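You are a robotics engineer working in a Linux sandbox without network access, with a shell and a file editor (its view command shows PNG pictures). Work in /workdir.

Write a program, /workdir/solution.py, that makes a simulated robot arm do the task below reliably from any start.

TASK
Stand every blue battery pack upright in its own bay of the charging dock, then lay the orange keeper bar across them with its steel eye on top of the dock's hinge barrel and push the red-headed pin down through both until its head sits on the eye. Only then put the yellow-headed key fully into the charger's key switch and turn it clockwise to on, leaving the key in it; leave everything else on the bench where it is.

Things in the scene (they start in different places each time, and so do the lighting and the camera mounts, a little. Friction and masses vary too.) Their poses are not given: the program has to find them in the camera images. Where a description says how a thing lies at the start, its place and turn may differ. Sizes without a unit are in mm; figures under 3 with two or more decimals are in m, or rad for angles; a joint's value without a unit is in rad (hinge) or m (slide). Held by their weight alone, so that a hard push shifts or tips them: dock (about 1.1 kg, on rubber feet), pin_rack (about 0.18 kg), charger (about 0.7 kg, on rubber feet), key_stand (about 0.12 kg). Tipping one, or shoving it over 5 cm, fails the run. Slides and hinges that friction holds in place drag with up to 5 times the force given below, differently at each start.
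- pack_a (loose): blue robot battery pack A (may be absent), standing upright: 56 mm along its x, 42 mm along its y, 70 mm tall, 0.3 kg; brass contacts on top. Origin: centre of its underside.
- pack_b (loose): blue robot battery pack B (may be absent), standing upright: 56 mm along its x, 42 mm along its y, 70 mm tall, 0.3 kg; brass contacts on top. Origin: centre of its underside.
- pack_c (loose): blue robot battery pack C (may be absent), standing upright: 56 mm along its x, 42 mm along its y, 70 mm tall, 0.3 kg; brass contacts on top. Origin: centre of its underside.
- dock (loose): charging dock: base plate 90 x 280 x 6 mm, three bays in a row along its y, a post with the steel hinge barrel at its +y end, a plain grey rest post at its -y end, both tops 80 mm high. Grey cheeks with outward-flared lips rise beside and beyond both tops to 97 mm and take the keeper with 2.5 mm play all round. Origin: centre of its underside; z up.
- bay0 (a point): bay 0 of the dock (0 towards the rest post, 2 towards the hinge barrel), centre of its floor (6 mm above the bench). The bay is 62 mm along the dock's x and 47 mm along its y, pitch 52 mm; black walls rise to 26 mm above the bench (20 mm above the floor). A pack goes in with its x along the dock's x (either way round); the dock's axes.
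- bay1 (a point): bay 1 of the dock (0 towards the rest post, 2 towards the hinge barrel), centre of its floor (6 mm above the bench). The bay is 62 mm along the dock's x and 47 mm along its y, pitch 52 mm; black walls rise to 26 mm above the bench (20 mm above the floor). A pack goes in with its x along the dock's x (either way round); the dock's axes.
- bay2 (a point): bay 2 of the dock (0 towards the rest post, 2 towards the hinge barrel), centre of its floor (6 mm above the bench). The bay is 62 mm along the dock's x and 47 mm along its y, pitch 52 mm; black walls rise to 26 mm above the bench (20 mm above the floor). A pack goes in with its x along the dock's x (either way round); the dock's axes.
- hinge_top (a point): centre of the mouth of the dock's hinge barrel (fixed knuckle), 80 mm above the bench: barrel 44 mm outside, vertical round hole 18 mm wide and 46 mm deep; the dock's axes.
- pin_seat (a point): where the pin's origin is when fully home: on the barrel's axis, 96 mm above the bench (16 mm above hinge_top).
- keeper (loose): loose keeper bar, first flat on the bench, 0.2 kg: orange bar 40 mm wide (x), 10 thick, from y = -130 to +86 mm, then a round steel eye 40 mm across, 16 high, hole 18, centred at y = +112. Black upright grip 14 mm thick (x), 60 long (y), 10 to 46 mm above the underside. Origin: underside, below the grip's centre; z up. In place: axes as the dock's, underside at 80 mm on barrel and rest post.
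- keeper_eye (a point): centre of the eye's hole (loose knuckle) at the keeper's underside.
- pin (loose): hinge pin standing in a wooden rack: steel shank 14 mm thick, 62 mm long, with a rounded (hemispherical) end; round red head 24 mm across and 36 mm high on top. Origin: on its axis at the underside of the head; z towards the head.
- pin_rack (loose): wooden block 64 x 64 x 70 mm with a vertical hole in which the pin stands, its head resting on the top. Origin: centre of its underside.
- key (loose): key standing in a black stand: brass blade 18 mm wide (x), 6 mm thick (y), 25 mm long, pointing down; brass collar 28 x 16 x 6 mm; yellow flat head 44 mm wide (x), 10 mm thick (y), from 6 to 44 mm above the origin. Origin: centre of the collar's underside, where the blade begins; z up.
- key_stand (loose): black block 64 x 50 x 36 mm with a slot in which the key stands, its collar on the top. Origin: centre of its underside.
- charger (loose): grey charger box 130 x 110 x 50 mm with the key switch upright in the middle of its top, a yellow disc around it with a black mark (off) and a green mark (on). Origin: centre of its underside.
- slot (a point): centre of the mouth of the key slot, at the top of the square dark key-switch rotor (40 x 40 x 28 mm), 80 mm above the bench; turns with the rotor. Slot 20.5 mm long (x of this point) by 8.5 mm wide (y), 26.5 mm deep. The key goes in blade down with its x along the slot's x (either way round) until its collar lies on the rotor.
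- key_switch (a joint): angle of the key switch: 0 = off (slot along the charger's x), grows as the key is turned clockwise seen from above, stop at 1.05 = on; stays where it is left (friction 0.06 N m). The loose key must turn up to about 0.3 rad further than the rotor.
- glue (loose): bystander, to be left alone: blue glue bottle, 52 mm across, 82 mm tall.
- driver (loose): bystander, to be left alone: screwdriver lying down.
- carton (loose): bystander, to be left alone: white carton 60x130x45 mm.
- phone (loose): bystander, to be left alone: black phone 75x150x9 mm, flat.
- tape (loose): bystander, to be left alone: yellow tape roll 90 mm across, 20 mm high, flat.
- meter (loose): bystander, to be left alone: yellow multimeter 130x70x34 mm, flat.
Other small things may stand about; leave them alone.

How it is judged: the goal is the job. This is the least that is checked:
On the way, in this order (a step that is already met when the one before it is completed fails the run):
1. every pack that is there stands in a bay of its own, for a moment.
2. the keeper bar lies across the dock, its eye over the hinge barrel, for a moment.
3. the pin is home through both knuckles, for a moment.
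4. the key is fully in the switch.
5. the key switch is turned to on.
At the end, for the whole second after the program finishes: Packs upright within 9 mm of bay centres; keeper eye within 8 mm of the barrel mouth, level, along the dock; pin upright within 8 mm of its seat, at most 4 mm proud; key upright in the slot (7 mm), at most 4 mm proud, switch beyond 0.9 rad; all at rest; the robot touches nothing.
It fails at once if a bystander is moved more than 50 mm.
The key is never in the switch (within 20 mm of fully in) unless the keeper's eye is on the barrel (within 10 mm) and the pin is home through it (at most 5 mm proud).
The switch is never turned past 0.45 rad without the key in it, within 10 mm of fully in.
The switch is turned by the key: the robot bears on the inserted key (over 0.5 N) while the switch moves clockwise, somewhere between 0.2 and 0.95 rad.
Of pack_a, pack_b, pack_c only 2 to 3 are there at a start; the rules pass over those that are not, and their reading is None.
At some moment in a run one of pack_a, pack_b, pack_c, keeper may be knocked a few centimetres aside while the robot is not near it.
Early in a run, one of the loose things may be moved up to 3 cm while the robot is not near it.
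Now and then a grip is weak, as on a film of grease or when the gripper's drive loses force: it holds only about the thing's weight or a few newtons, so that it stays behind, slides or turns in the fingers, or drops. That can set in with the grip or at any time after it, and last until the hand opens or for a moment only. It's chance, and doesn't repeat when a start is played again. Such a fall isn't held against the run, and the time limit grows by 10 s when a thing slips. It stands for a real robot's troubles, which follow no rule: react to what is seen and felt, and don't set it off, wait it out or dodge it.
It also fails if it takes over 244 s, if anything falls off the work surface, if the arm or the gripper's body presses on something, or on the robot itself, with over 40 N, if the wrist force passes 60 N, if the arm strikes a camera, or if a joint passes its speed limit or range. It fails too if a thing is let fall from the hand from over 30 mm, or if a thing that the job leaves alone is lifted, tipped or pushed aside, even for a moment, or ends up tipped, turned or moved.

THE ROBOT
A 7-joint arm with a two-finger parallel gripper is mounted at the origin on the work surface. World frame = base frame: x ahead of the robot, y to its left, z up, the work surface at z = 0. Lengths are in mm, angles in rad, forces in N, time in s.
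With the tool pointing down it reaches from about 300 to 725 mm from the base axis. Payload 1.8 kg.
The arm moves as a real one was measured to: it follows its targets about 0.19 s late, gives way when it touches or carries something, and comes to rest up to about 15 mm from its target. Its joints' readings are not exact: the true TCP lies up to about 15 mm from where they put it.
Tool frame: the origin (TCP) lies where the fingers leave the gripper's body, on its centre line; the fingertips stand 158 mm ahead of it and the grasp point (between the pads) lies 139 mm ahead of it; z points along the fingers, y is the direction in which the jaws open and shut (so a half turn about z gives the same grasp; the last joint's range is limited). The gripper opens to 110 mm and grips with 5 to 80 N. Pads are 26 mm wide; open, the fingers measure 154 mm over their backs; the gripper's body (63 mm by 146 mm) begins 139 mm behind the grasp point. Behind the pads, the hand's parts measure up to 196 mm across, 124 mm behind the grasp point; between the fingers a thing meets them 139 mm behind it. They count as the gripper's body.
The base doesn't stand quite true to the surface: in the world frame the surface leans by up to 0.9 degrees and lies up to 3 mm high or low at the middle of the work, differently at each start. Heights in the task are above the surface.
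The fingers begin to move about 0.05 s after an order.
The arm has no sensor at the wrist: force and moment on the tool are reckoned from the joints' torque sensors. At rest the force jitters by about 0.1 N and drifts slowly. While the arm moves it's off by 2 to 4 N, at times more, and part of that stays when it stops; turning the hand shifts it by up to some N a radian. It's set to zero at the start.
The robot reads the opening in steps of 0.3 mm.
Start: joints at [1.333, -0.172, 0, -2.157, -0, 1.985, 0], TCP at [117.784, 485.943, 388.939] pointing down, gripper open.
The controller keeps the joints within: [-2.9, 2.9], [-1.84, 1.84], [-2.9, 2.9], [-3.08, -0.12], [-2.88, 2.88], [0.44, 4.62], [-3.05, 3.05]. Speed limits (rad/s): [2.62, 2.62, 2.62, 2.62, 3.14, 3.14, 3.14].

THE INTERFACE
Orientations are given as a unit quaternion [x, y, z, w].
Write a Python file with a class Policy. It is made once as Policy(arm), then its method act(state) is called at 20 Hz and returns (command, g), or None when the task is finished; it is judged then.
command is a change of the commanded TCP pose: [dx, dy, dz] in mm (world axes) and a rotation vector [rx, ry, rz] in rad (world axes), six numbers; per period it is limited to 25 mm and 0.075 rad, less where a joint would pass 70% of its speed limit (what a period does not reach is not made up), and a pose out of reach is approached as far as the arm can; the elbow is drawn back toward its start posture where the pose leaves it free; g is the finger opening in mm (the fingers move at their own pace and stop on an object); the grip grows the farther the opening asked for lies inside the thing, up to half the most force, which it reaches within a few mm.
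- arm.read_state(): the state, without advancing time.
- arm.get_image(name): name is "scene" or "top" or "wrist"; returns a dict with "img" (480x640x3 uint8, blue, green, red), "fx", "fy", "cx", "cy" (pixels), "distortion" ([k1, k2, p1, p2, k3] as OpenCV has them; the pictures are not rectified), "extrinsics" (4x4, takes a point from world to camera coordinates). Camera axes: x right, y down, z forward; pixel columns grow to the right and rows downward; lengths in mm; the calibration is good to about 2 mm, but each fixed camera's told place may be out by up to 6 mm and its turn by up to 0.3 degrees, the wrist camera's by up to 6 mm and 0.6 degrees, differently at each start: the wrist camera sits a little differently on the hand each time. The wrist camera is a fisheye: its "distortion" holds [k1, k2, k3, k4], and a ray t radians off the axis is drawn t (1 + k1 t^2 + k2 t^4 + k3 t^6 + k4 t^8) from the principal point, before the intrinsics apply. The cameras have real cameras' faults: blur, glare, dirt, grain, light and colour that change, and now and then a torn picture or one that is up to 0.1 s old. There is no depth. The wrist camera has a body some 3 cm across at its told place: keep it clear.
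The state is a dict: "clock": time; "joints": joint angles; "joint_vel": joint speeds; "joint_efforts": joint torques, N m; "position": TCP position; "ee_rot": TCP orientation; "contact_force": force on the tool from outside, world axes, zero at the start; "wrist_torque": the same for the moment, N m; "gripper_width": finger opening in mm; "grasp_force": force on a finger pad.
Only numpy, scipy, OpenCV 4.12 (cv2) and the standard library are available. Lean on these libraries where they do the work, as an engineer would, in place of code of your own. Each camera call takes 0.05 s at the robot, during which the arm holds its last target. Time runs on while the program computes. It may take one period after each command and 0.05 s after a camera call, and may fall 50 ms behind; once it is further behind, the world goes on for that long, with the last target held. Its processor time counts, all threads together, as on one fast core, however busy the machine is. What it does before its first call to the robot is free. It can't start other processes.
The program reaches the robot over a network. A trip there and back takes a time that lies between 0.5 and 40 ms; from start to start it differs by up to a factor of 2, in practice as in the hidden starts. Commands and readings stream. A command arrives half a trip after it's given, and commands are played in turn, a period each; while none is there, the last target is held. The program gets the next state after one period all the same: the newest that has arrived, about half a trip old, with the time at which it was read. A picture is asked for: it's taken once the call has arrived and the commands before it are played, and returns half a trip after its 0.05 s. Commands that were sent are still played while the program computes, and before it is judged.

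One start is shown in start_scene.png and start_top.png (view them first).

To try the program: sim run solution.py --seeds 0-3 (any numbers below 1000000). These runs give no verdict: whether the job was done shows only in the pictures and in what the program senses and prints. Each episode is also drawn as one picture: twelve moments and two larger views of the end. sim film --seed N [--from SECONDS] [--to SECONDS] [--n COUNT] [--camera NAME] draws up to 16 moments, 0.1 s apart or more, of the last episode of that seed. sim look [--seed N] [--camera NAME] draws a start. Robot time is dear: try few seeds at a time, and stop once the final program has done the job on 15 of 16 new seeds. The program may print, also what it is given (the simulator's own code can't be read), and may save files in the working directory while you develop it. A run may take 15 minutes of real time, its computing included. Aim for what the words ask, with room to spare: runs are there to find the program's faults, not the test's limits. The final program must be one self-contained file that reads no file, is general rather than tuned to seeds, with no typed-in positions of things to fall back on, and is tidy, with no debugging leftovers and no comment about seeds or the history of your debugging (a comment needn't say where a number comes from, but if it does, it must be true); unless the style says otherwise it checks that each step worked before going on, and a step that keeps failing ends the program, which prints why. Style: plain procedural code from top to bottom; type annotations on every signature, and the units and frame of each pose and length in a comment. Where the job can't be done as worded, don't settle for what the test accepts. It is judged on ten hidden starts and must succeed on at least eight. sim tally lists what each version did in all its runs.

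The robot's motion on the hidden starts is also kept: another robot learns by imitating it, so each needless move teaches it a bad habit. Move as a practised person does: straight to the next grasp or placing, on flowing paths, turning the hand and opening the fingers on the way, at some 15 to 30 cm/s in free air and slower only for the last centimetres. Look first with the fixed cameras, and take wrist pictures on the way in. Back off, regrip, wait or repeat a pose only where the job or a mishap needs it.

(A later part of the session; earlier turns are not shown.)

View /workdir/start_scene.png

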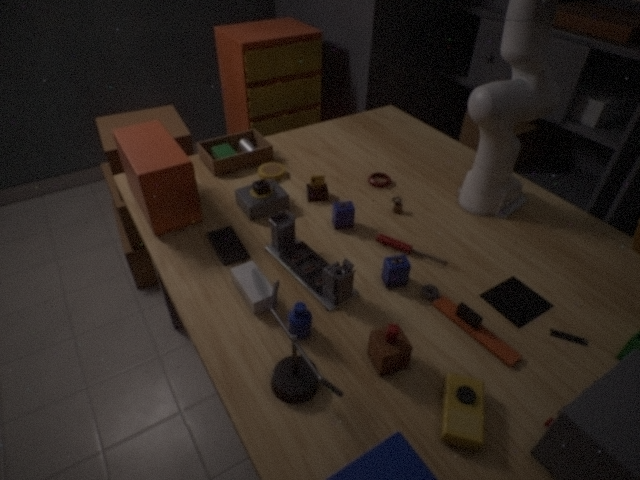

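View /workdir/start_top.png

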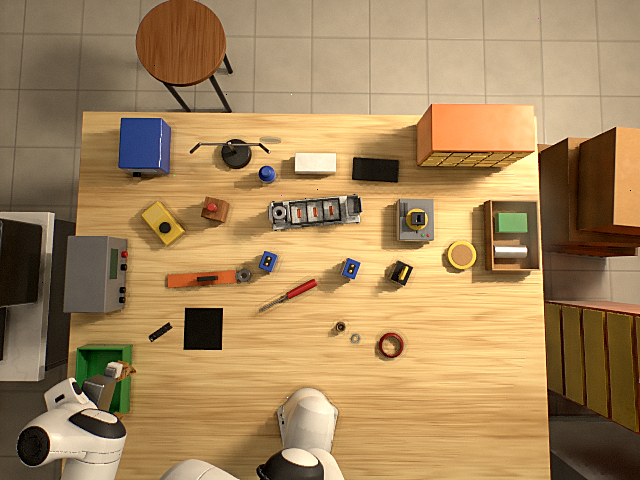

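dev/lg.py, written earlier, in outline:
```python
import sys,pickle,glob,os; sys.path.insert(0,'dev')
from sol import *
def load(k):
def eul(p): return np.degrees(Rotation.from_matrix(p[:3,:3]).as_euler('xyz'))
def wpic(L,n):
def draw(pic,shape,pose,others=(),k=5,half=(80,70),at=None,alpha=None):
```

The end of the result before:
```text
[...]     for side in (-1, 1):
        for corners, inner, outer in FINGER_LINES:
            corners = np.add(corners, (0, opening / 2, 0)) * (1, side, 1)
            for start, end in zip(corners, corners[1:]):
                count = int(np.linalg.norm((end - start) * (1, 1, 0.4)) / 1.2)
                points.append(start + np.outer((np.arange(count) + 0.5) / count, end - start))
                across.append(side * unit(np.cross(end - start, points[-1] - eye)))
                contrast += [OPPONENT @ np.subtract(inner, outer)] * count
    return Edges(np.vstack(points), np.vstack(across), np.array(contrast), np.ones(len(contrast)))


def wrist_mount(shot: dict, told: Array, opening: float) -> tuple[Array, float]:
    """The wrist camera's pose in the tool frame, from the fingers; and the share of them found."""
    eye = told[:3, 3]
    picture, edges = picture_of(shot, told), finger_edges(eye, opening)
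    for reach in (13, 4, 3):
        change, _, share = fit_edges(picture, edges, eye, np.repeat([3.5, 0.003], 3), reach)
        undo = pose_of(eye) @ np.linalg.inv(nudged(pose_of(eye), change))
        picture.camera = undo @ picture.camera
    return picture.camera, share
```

```bash
cd /workdir && export OMP_NUM_THREADS=1; cat > dev/t31.py <<'E'
import pickle,glob,os,sys; sys.path.insert(0,'dev')
from sol import *
for f in sorted(glob.glob('data/run_*.pkl'),key=os.path.getmtime)[-45:]:
    L=pickle.load(open(f,'rb')); out={}; held=None
    for t,n,k,a in L['ev']:
        if k=='grip': held=a[0][0]
        if k=='placed': held=None
        if k=='track':
            out.setdefault((a[0][0],held),[]).append(a[-1])
    print(f[-9:-4],' | '.join('%s/%s %s'%(k[0],k[1],' '.join('%d'%(100*x) for x in v[:9])) for k,v in out.items() if k[0] in('dock','charger')))
E
python3 dev/t31.py
```

```text
25879 dock/pack 40 49 53 54 30 33 48 54 32 | dock/keeper 17 25 21 34 44 | dock/pin 23 28 26 29 30 26 27 30 | charger/key 52 65 79
86527 dock/pack 43 48 52 39 47 52 56 43 41 | dock/keeper 37 47 | dock/pin 22 32 31 28 26 | charger/key 53 64 66 80
24576 dock/pack 39 42 47 58 32 39 47 50 | dock/keeper 27 21 33 | dock/pin 25 28 37 | charger/key 44 57 71 73 78 79
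96390 dock/pack 40 45 54 55 45 46 57 55 | dock/keeper 34 54 | dock/pin 32 41 34 | charger/key 62 61 81 83
95697 dock/pack 0 0 0 50 34 42 46 39 42 | dock/keeper 21 28 43
92363 dock/pack 0 0 0 45 53 52 53 23 35 | dock/keeper 33 40 | dock/pin 22 26 27
01542 dock/pack 30 41 44 27 34 38 | dock/keeper 36 32 33 | dock/pin 37 36 42 | charger/key 45 47 45 55 54 55 61 52 56
81801 
36249 dock/keeper 33 33 41 | dock/pin 43 20 21 25 30
74383 dock/keeper 31 47 48
36249 dock/keeper 33 33 41 | dock/pin 43 20 21 25 30
92543 dock/keeper 41 41 43 | dock/pin 17 20 30 | charger/key 54 71 62 46 70 | charger/None 55 58 | charger/charger 60 76 83 82 81 81
74383 dock/keeper 31 50 45 | charger/key 38 50 41 70 | charger/None 65 51 67
92543 dock/keeper 36 35 40 | dock/pin 17 24 28 18 31 35 36 | charger/key 50 71 56 48 75 | charger/None 78 69 73
71938 dock/pack 34 45 55 35 38 49 | dock/keeper 25 25 34 | dock/pin 23 28 27 | charger/key 43 61 62
23424 charger/key 46 61 70 | charger/None 69 70 73 71 73 72 71 72 72
87803 charger/key 33 45 70 68 74 75 76 | charger/None 79 78 78 75 76 75 77 78
41403 dock/pack 26 38 49 42 42
06652 dock/pack 39 46 49 56 55 38 48 25 39
05447 dock/pack 38 45 49 38 40 45 | dock/keeper 37 40 36 | dock/pin 19 17 20 20 19 20 20 28 25 | charger/key 38 39 55 69 81
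```

```bash
cd /workdir && export OMP_NUM_THREADS=1; cat > dev/t31.py <<'E'
import pickle,glob,os,sys; sys.path.insert(0,'dev')
from sol import *
np.set_printoptions(precision=1,suppress=True,linewidth=220)
for f in sorted(glob.glob('data/run_*.pkl'),key=os.path.getmtime)[-45:]:
    L=pickle.load(open(f,'rb')); held=None; rows=[]; steps=L['steps']
    for t,n,k,a in L['ev']:
        if k=='grip': held=a[0][0]
        if k=='track' and held=='pin' and a[0][0]=='dock': rows.append((t,apply(a[3],[0,112,96]),apply(a[4],[0,112,96]),a[-1]))
        if k=='placed':
            if held=='pin' and rows:
                s=min(steps,key=lambda s:abs(s['state']['clock']-t)); at=(tcp_pose(s['state'])@a[0][1])[:3,3]
                print(f[-9:-4],'prior',rows[0][1]-at,' '.join('%s %d'%(r[2]-at,100*r[3]) for r in rows[:9]))
            held=None; rows=[]
E
python3 dev/t31.py
```

```text
25879 prior [-0.9 -2.4  0.1] [0.8 1.2 3.8] 23 [ 0.6 -1.   1.8] 28 [ 1.5 -0.8  4.9] 26 [ 0.5 -0.5  4.2] 29 [ 0.3 -0.4  4.2] 30 [-0.9  1.3 -4.4] 26 [-1.1  1.4 -5.3] 27 [-0.  -0.1  2.8] 30
86527 prior [-0.8 -1.  -0.9] [-0.9 -0.9  3.8] 22 [ 0.4 -1.6 -0.6] 32 [ 0.6 -1.5  0.5] 31 [-1.4  0.5 -3. ] 28 [-1.5  0.6 -3.6] 26
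24576 prior [-2.6 -1.2 -1.1] [2.2 1.2 5.5] 25 [ 1.2 -1.1  3.9] 28 [-0.4 -0.8  3.9] 37
96390 prior [-4.   0.9 -0.9] [-0.9 -2.5 -1.2] 32 [ 0.2 -0.6  0.6] 41 [-1.  -0.9 -1. ] 34
92363 prior [-0.1 -2.2  1. ] [ 2.8 -4.   3.1] 22 [ 0.5 -1.6  1.8] 26 [-1.3 -0.7  5.1] 27
01542 prior [-1.6 -1.3  2.7] [-2.1 -3.4  3. ] 37 [ 1.3 -2.4  1.7] 36 [ 1.  -0.8  3.5] 42
36249 prior [-1.6  1.  -0.3] [-5.6 -2.3 -6.2] 43 [ 4.2 -0.3 -3.4] 20 [ -1.1  -1.6 -10.6] 21 [-1.   1.  -3.6] 25 [-0.1  1.6 -2.8] 30
36249 prior [-1.6  1.  -0.3] [-5.6 -2.3 -6.2] 43 [ 4.2 -0.3 -3.4] 20 [ -1.1  -1.6 -10.6] 21 [-1.   1.  -3.6] 25 [-0.1  1.6 -2.8] 30
92543 prior [-4.8 -4.9  2.6] [-1.9 -6.5 -0.1] 17 [-0.5 -3.5  8.4] 24 [-0.5 -2.7  9.1] 28 [ 2.3 -2.7 20.8] 18 [-0.5 -0.6  7.2] 31 [3.1 0.9 5.3] 35 [3.1 0.5 2.2] 36
71938 prior [ 0.6 -1.9  0.8] [-1.2 -0.7  1.2] 23 [-1.1 -0.5  1.8] 28 [-2.2 -0.5  1.5] 27
05447 prior [-2.2 -1.2 -2.1] [1.1 1.6 4.3] 19 [-1.9  1.1 -2.5] 17 [-1.4  7.5 10.1] 20 [-2.3 -0.3  1. ] 20 [-2.7  0.1  0. ] 19 [-3.   0.9 -0.8] 20 [-2.4  2.6  5.4] 20 [-0.4 -0.8  2.7] 28 [-1.9 -0.6  2.4] 25
```

```bash
cd /workdir && export OMP_NUM_THREADS=1; cat > dev/t32.py <<'E'
from lg import *
for key in '25879 86527 24576 96390 92363 01542 36249 92543 71938 05447'.split():
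    L=load(key); held=None; rows=[]; steps=L['steps']
    for t,n,k,a in L['ev']:
        if k=='grip': held=a[0][0]
        if k=='track' and held=='pin' and a[0][0]=='dock':
            pic,hand=wpic(L,n-1); d=a[3]
            others=[(DOCK,d),(PIN,hand@pose_of((0,0,163))@DOWN)]+[(PACK,d@pose_of((0,y,6))) for y in BAY_Y[:2]]
            p,c,sh=fit(pic,KEEPER,d@pose_of((0,0,80)),others,TRACKED*(1,1,2,1,1,2))
            rows.append((apply(p,[0,112,16]),sh))
        if k=='placed':
            if held=='pin' and rows:
                s=min(steps,key=lambda s:abs(s['state']['clock']-t)); at=(tcp_pose(s['state'])@a[0][1])[:3,3]
                print(key,' '.join('%s %d'%(r[0]-at,100*r[1]) for r in rows[:9]))
            held=None; rows=[]
E
python3 dev/t32.py; sed -n 1,400p dev/p2.py
```

```text
25879 [-0.5 -1.9  3.1] 72 [ 0.5 -3.4  2.2] 56 [ 0.4 -3.7  1.8] 54 [ 0.4 -3.8 -0.4] 65 [-0.  -3.3 -0.4] 62 [-0.1 -3.3 -0.6] 57 [ 0.2 -3.7 -1.2] 55 [-0.  -3.4 -1.6] 54
86527 [-1.9 -2.1 -1.7] 50 [ 1.1 -0.7  8.8] 47 [1.6 0.1 8.7] 57 [ 1.6  0.3 10.5] 55 [1.6 1.2 9.5] 50
24576 [-2.6 -1.2 -1.1] 0 [-0.1 -1.   0.3] 51 [-0.3 -1.2  0.5] 61
96390 [-4.   0.9 -0.9] 0 [-1.3 -0.8 -2. ] 66 [-0.4  0.5  2.2] 66
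92363 [ 1.2 -2.8 -1.6] 55 [ 4.5 -3.4  3.4] 47 [ 3.4 -0.9  3.6] 57
01542 [-7.3 -2.8 -2. ] 41 [ 1.4 -6.   3. ] 51 [ 2.1 -4.   3.8] 52
36249 [-6.1  2.2 -9.8] 36 [-7.8 -6.2 -2.3] 36 [1.  3.  5.5] 42 [ 2.3  3.7 -2.2] 48 [1.7 6.6 4. ] 52
92543 [-1.5 -3.4  6.6] 44 [ 0.7 -5.   9.9] 35 [ 0.4 -5.8 10.5] 31 [ 2.4 -5.6 12. ] 8 [  8.1 -12.9  17.1] 20 [-0.9 -5.1 10.1] 43 [ 0.2 -3.8  5.1] 37
71938 [ 0.6 -1.9  0.8] 0 [ 3.9 -1.1  6.1] 34 [ 2.5 -3.7  0.2] 50
05447 [1.8 0.1 0.8] 36 [ 4.1 -1.3  6.3] 41 [ 3.3 -2.9  3.2] 53 [ 1.7 -3.8 -2.4] 59 [ 3.1 -3.3  4. ] 54 [ 1.4 -3.1 -2.1] 58 [ 1.5 -3.1 -1.9] 59 [ 2.4 -3.6  1. ] 57 [ 2.9 -4.6  4.2] 62


# ------------------------------------------------------------------------ robot and things

class Mishap(Exception):
    """A step went wrong; it can be tried again."""


class Failure(Exception):
    """The job cannot go on."""


UNSEEN = np.array([12, 12, 8, 0.012, 0.012, 0.04])  # mm, rad: spread of a roughly known pose


@dataclass(eq=False)
class Thing:
    """What is known of something on the bench or in the hand."""
    name: str
    shape: Shape
    period: float  # rad, the turn about the vertical after which it looks the same
    pose: Array
    covariance: Array = field(default_factory=lambda: np.diag(UNSEEN ** 2))  # of the pose; mm, rad
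    seen_from: Array | None = None  # pose of the TCP at the last wrist picture that showed it


@dataclass
class Robot:
    """All that the program keeps from one period to the next. Six-vectors are along world axes."""
    arm: Any
    state: dict
    hand: Array  # pose of the TCP, as read
    path: Array  # pose of the TCP on the planned path
    commanded: Array  # pose of the TCP, as commanded
    opening: float  # mm, as commanded
    velocity: Array = field(default_factory=lambda: np.zeros(6))  # mm/s, rad/s: of TIP on the path
    trail: list[tuple[float, Array]] = field(default_factory=list)  # TIP's recent times and poses
    behind: Array = field(default_factory=lambda: np.zeros(6))  # mm, rad: error beyond the lag
    trim: Array = field(default_factory=lambda: np.zeros(6))  # mm, rad: that error's integral
    lead: Array = field(default_factory=lambda: np.zeros(6))  # mm, rad: the whole correction for it
    drive: Array = field(default_factory=lambda: np.zeros(7))  # -1 to 1: which way each joint goes
    mount: Array = field(default_factory=lambda: np.eye(4))  # wrist camera's pose, tool frame
    told_mount: Array = field(default_factory=lambda: np.eye(4))  # the same, as the arm tells it
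    things: list[Thing] = field(default_factory=list)  # all but the one in the hand
    background: Picture | None = None  # the first top picture, with the packs and keeper hidden
    held: Thing | None = None  # its pose is in the tool frame
    held_width: float = 0.0  # mm
    load: float = 0.0  # N, the weight in the hand
    offsets: list[Array] = field(default_factory=list)  # mm, wrist camera's fixes less the top's
    bench_z: float = 0.0  # mm, where the wrist camera last saw the bench under the dock


# ------------------------------------------------------------------------------- the servo

PERIOD = 0.05  # s
TIP = pose_of((0, 0, 170))  # tool frame: the point that the servo keeps on its path
FLANGE = (0, 0, -83.5)  # mm, tool frame
# Per joint: link length (mm), offset (mm) and twist (rad), in modified Denavit-Hartenberg form.
LINKS = ((0, 333, 0), (0, 0, -np.pi / 2), (0, 316, np.pi / 2), (82.5, 0, np.pi / 2),
         (-82.5, 384, -np.pi / 2), (0, 0, np.pi / 2), (88, 0, np.pi / 2))
# The arm acts as if its joints and its flange hung from their targets on springs, against dry
# friction and a steady torque; in N, m and rad.
JOINT_SPRINGS = np.array([32, 24, 40, 20, 28, 20, 8])
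FLANGE_SPRINGS = np.repeat([380, 13.4], 3)
FRICTION = np.array([0.55, 1.0, 0.4, 0.75, 0.7, 0.5, 0.33])
STEADY_TORQUE = np.array([0.3, -0.9, 0, 0.36, 0, 0.11, -0.05])
ELBOW_RETURN = 0.75  # 1/s
LAGS = np.array([0.143, 0.198, 0.242, 0.297])  # s: the arm is at the mean of the path so long ago
INTEGRAL_GAIN = np.repeat([2.1, 1.5], 3)  # 1/s
MOST_TRIM = np.repeat([30, 0.1], 3)  # mm, rad
MOST_JOINT_SPEED = np.repeat([1.3, 1.7], (4, 3))  # rad/s, short of where commands get clipped


def tcp_pose(state: dict) -> Array:
    """The TCP's pose in a state."""
    return pose_of(state["position"], Rotation.from_quat(state["ee_rot"]).as_rotvec())


def jacobian_at(joints: Array, point: Array) -> Array:
    """Shift (mm) of a point that moves with the hand, and the hand's turn (rad), per joint rad."""
    frame, frames = np.eye(4), []
    for (length, offset, twist), angle in zip(LINKS, joints):
        frame = frame @ pose_of((length, 0, 0), (twist, 0, 0))
        frame = frame @ pose_of((0, 0, offset), (0, 0, angle))
        frames.append(frame[:3, 2:].T)
    axes, origins = np.swapaxes(frames, 0, 1)
    return np.c_[np.cross(axes, point - origins), axes].T


def path_correction(robot: Robot, firmness: Any) -> Array:
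    """What to add to the path (mm, rad) for the error that the arm's lag does not explain."""
    now, tip = robot.state["clock"], robot.path @ TIP
    robot.trail = [entry for entry in robot.trail if entry[0] > now - 0.6] or [(now - 1, tip)]
    times, offsets = zip(*((time, difference(tip, pose)) for time, pose in robot.trail))
    lag = np.array([np.interp(now - LAGS, times, axis).mean() for axis in np.transpose(offsets)])
    robot.behind = difference(robot.hand @ TIP, nudged(tip, lag))
    calm = 1 / (1 + (np.linalg.norm(lag * (1, 1, 0.3, 0, 0, 100)) / 10) ** 2)
    error = calm * firmness * robot.behind
    growth = INTEGRAL_GAIN * error - 0.3 * (1 - calm) * robot.trim
    robot.trim = np.clip(robot.trim + PERIOD * growth, -MOST_TRIM, MOST_TRIM)
    return robot.trim + 0.3 * error


def friction_correction(robot: Robot, at_tip: Array, motion: Array) -> Array:
    """What to add to the path (mm, rad) so that load and friction let this motion of TIP happen.

    `at_tip` is the Jacobian at TIP.
    """
    joints = robot.state["joints"]
    at_flange = jacobian_at(joints, apply(robot.hand, FLANGE)) / np.repeat([1000, 1], 3)[:, None]
    inverse = np.linalg.pinv(at_tip)
    elbow = -(np.eye(7) - inverse @ at_tip)[2] * joints[2] * ELBOW_RETURN * PERIOD
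    reversal = np.clip((inverse @ motion + elbow) / 0.003, -0.7, 0.7)
    robot.drive = np.clip(robot.drive + reversal, -1, 1)
    torque = FRICTION * robot.drive + STEADY_TORQUE + at_flange[2] * robot.load
    stiffness = np.diag(JOINT_SPRINGS) + at_flange.T * FLANGE_SPRINGS @ at_flange
    return at_tip @ np.linalg.solve(stiffness, torque)


def step(robot: Robot, velocity: Any, firmness: Any = 1.0) -> Steps:
    """Advance the path a period, speeding up toward this velocity (mm/s, rad/s), and command it.

    `firmness`, 0 to 1 for all six axes or for each, is how hard the arm is held to the path.
    """
    at_tip = jacobian_at(robot.state["joints"], apply(robot.hand, TIP[:3, 3]))
    haste = np.abs(np.linalg.pinv(at_tip) @ velocity / MOST_JOINT_SPEED).max()
    change = velocity / max(haste, 1) - robot.velocity
    for axes, most in ((np.s_[:2], 36), (np.s_[2:3], 40), (np.s_[3:], 0.2)):
        robot.velocity[axes] += change[axes] / max(1, np.linalg.norm(change[axes]) / most)
    lead = path_correction(robot, firmness)
    friction = friction_correction(robot, at_tip, robot.velocity * PERIOD + lead - robot.lead)
    tip = nudged(robot.path @ TIP, robot.velocity * PERIOD)
    robot.path, robot.lead = tip @ np.linalg.inv(TIP), lead
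    robot.trail.append((robot.state["clock"], tip))
    command = difference(robot.commanded, nudged(tip, lead + friction) @ np.linalg.inv(TIP))
    command /= max(1, np.linalg.norm(command[:3]) / 24, np.linalg.norm(command[3:]) / 0.072)
    robot.commanded = nudged(robot.commanded, command)
    yield command, robot.opening
    robot.hand = tcp_pose(robot.state)
    has_closed = robot.state["gripper_width"] < robot.held_width - 4
    if robot.held and has_closed and robot.state["grasp_force"] < 3:
        name = let_go(robot).name
        raise Mishap(f"the {name} slipped out of the fingers")


def pause(robot: Robot, periods: int) -> Steps:
    """Bring the path to rest for some periods."""
    for _ in range(periods):
        yield from step(robot, np.zeros(6), 0.0)


def relax(robot: Robot) -> None:
    """Restart the path from where the hand is, so that it stops pushing."""
    robot.path, robot.trail, robot.velocity = robot.hand.copy(), [], np.zeros(6)


def let_go(robot: Robot) -> Thing:
    """Order the fingers open, and count their thing among those on the bench, where it is now."""
    thing, robot.held, robot.load = robot.held, None, 0.0
    robot.opening = robot.held_width + 22
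    thing.pose, thing.seen_from = robot.hand @ thing.pose, robot.hand
    robot.things.append(thing)
    return thing
```

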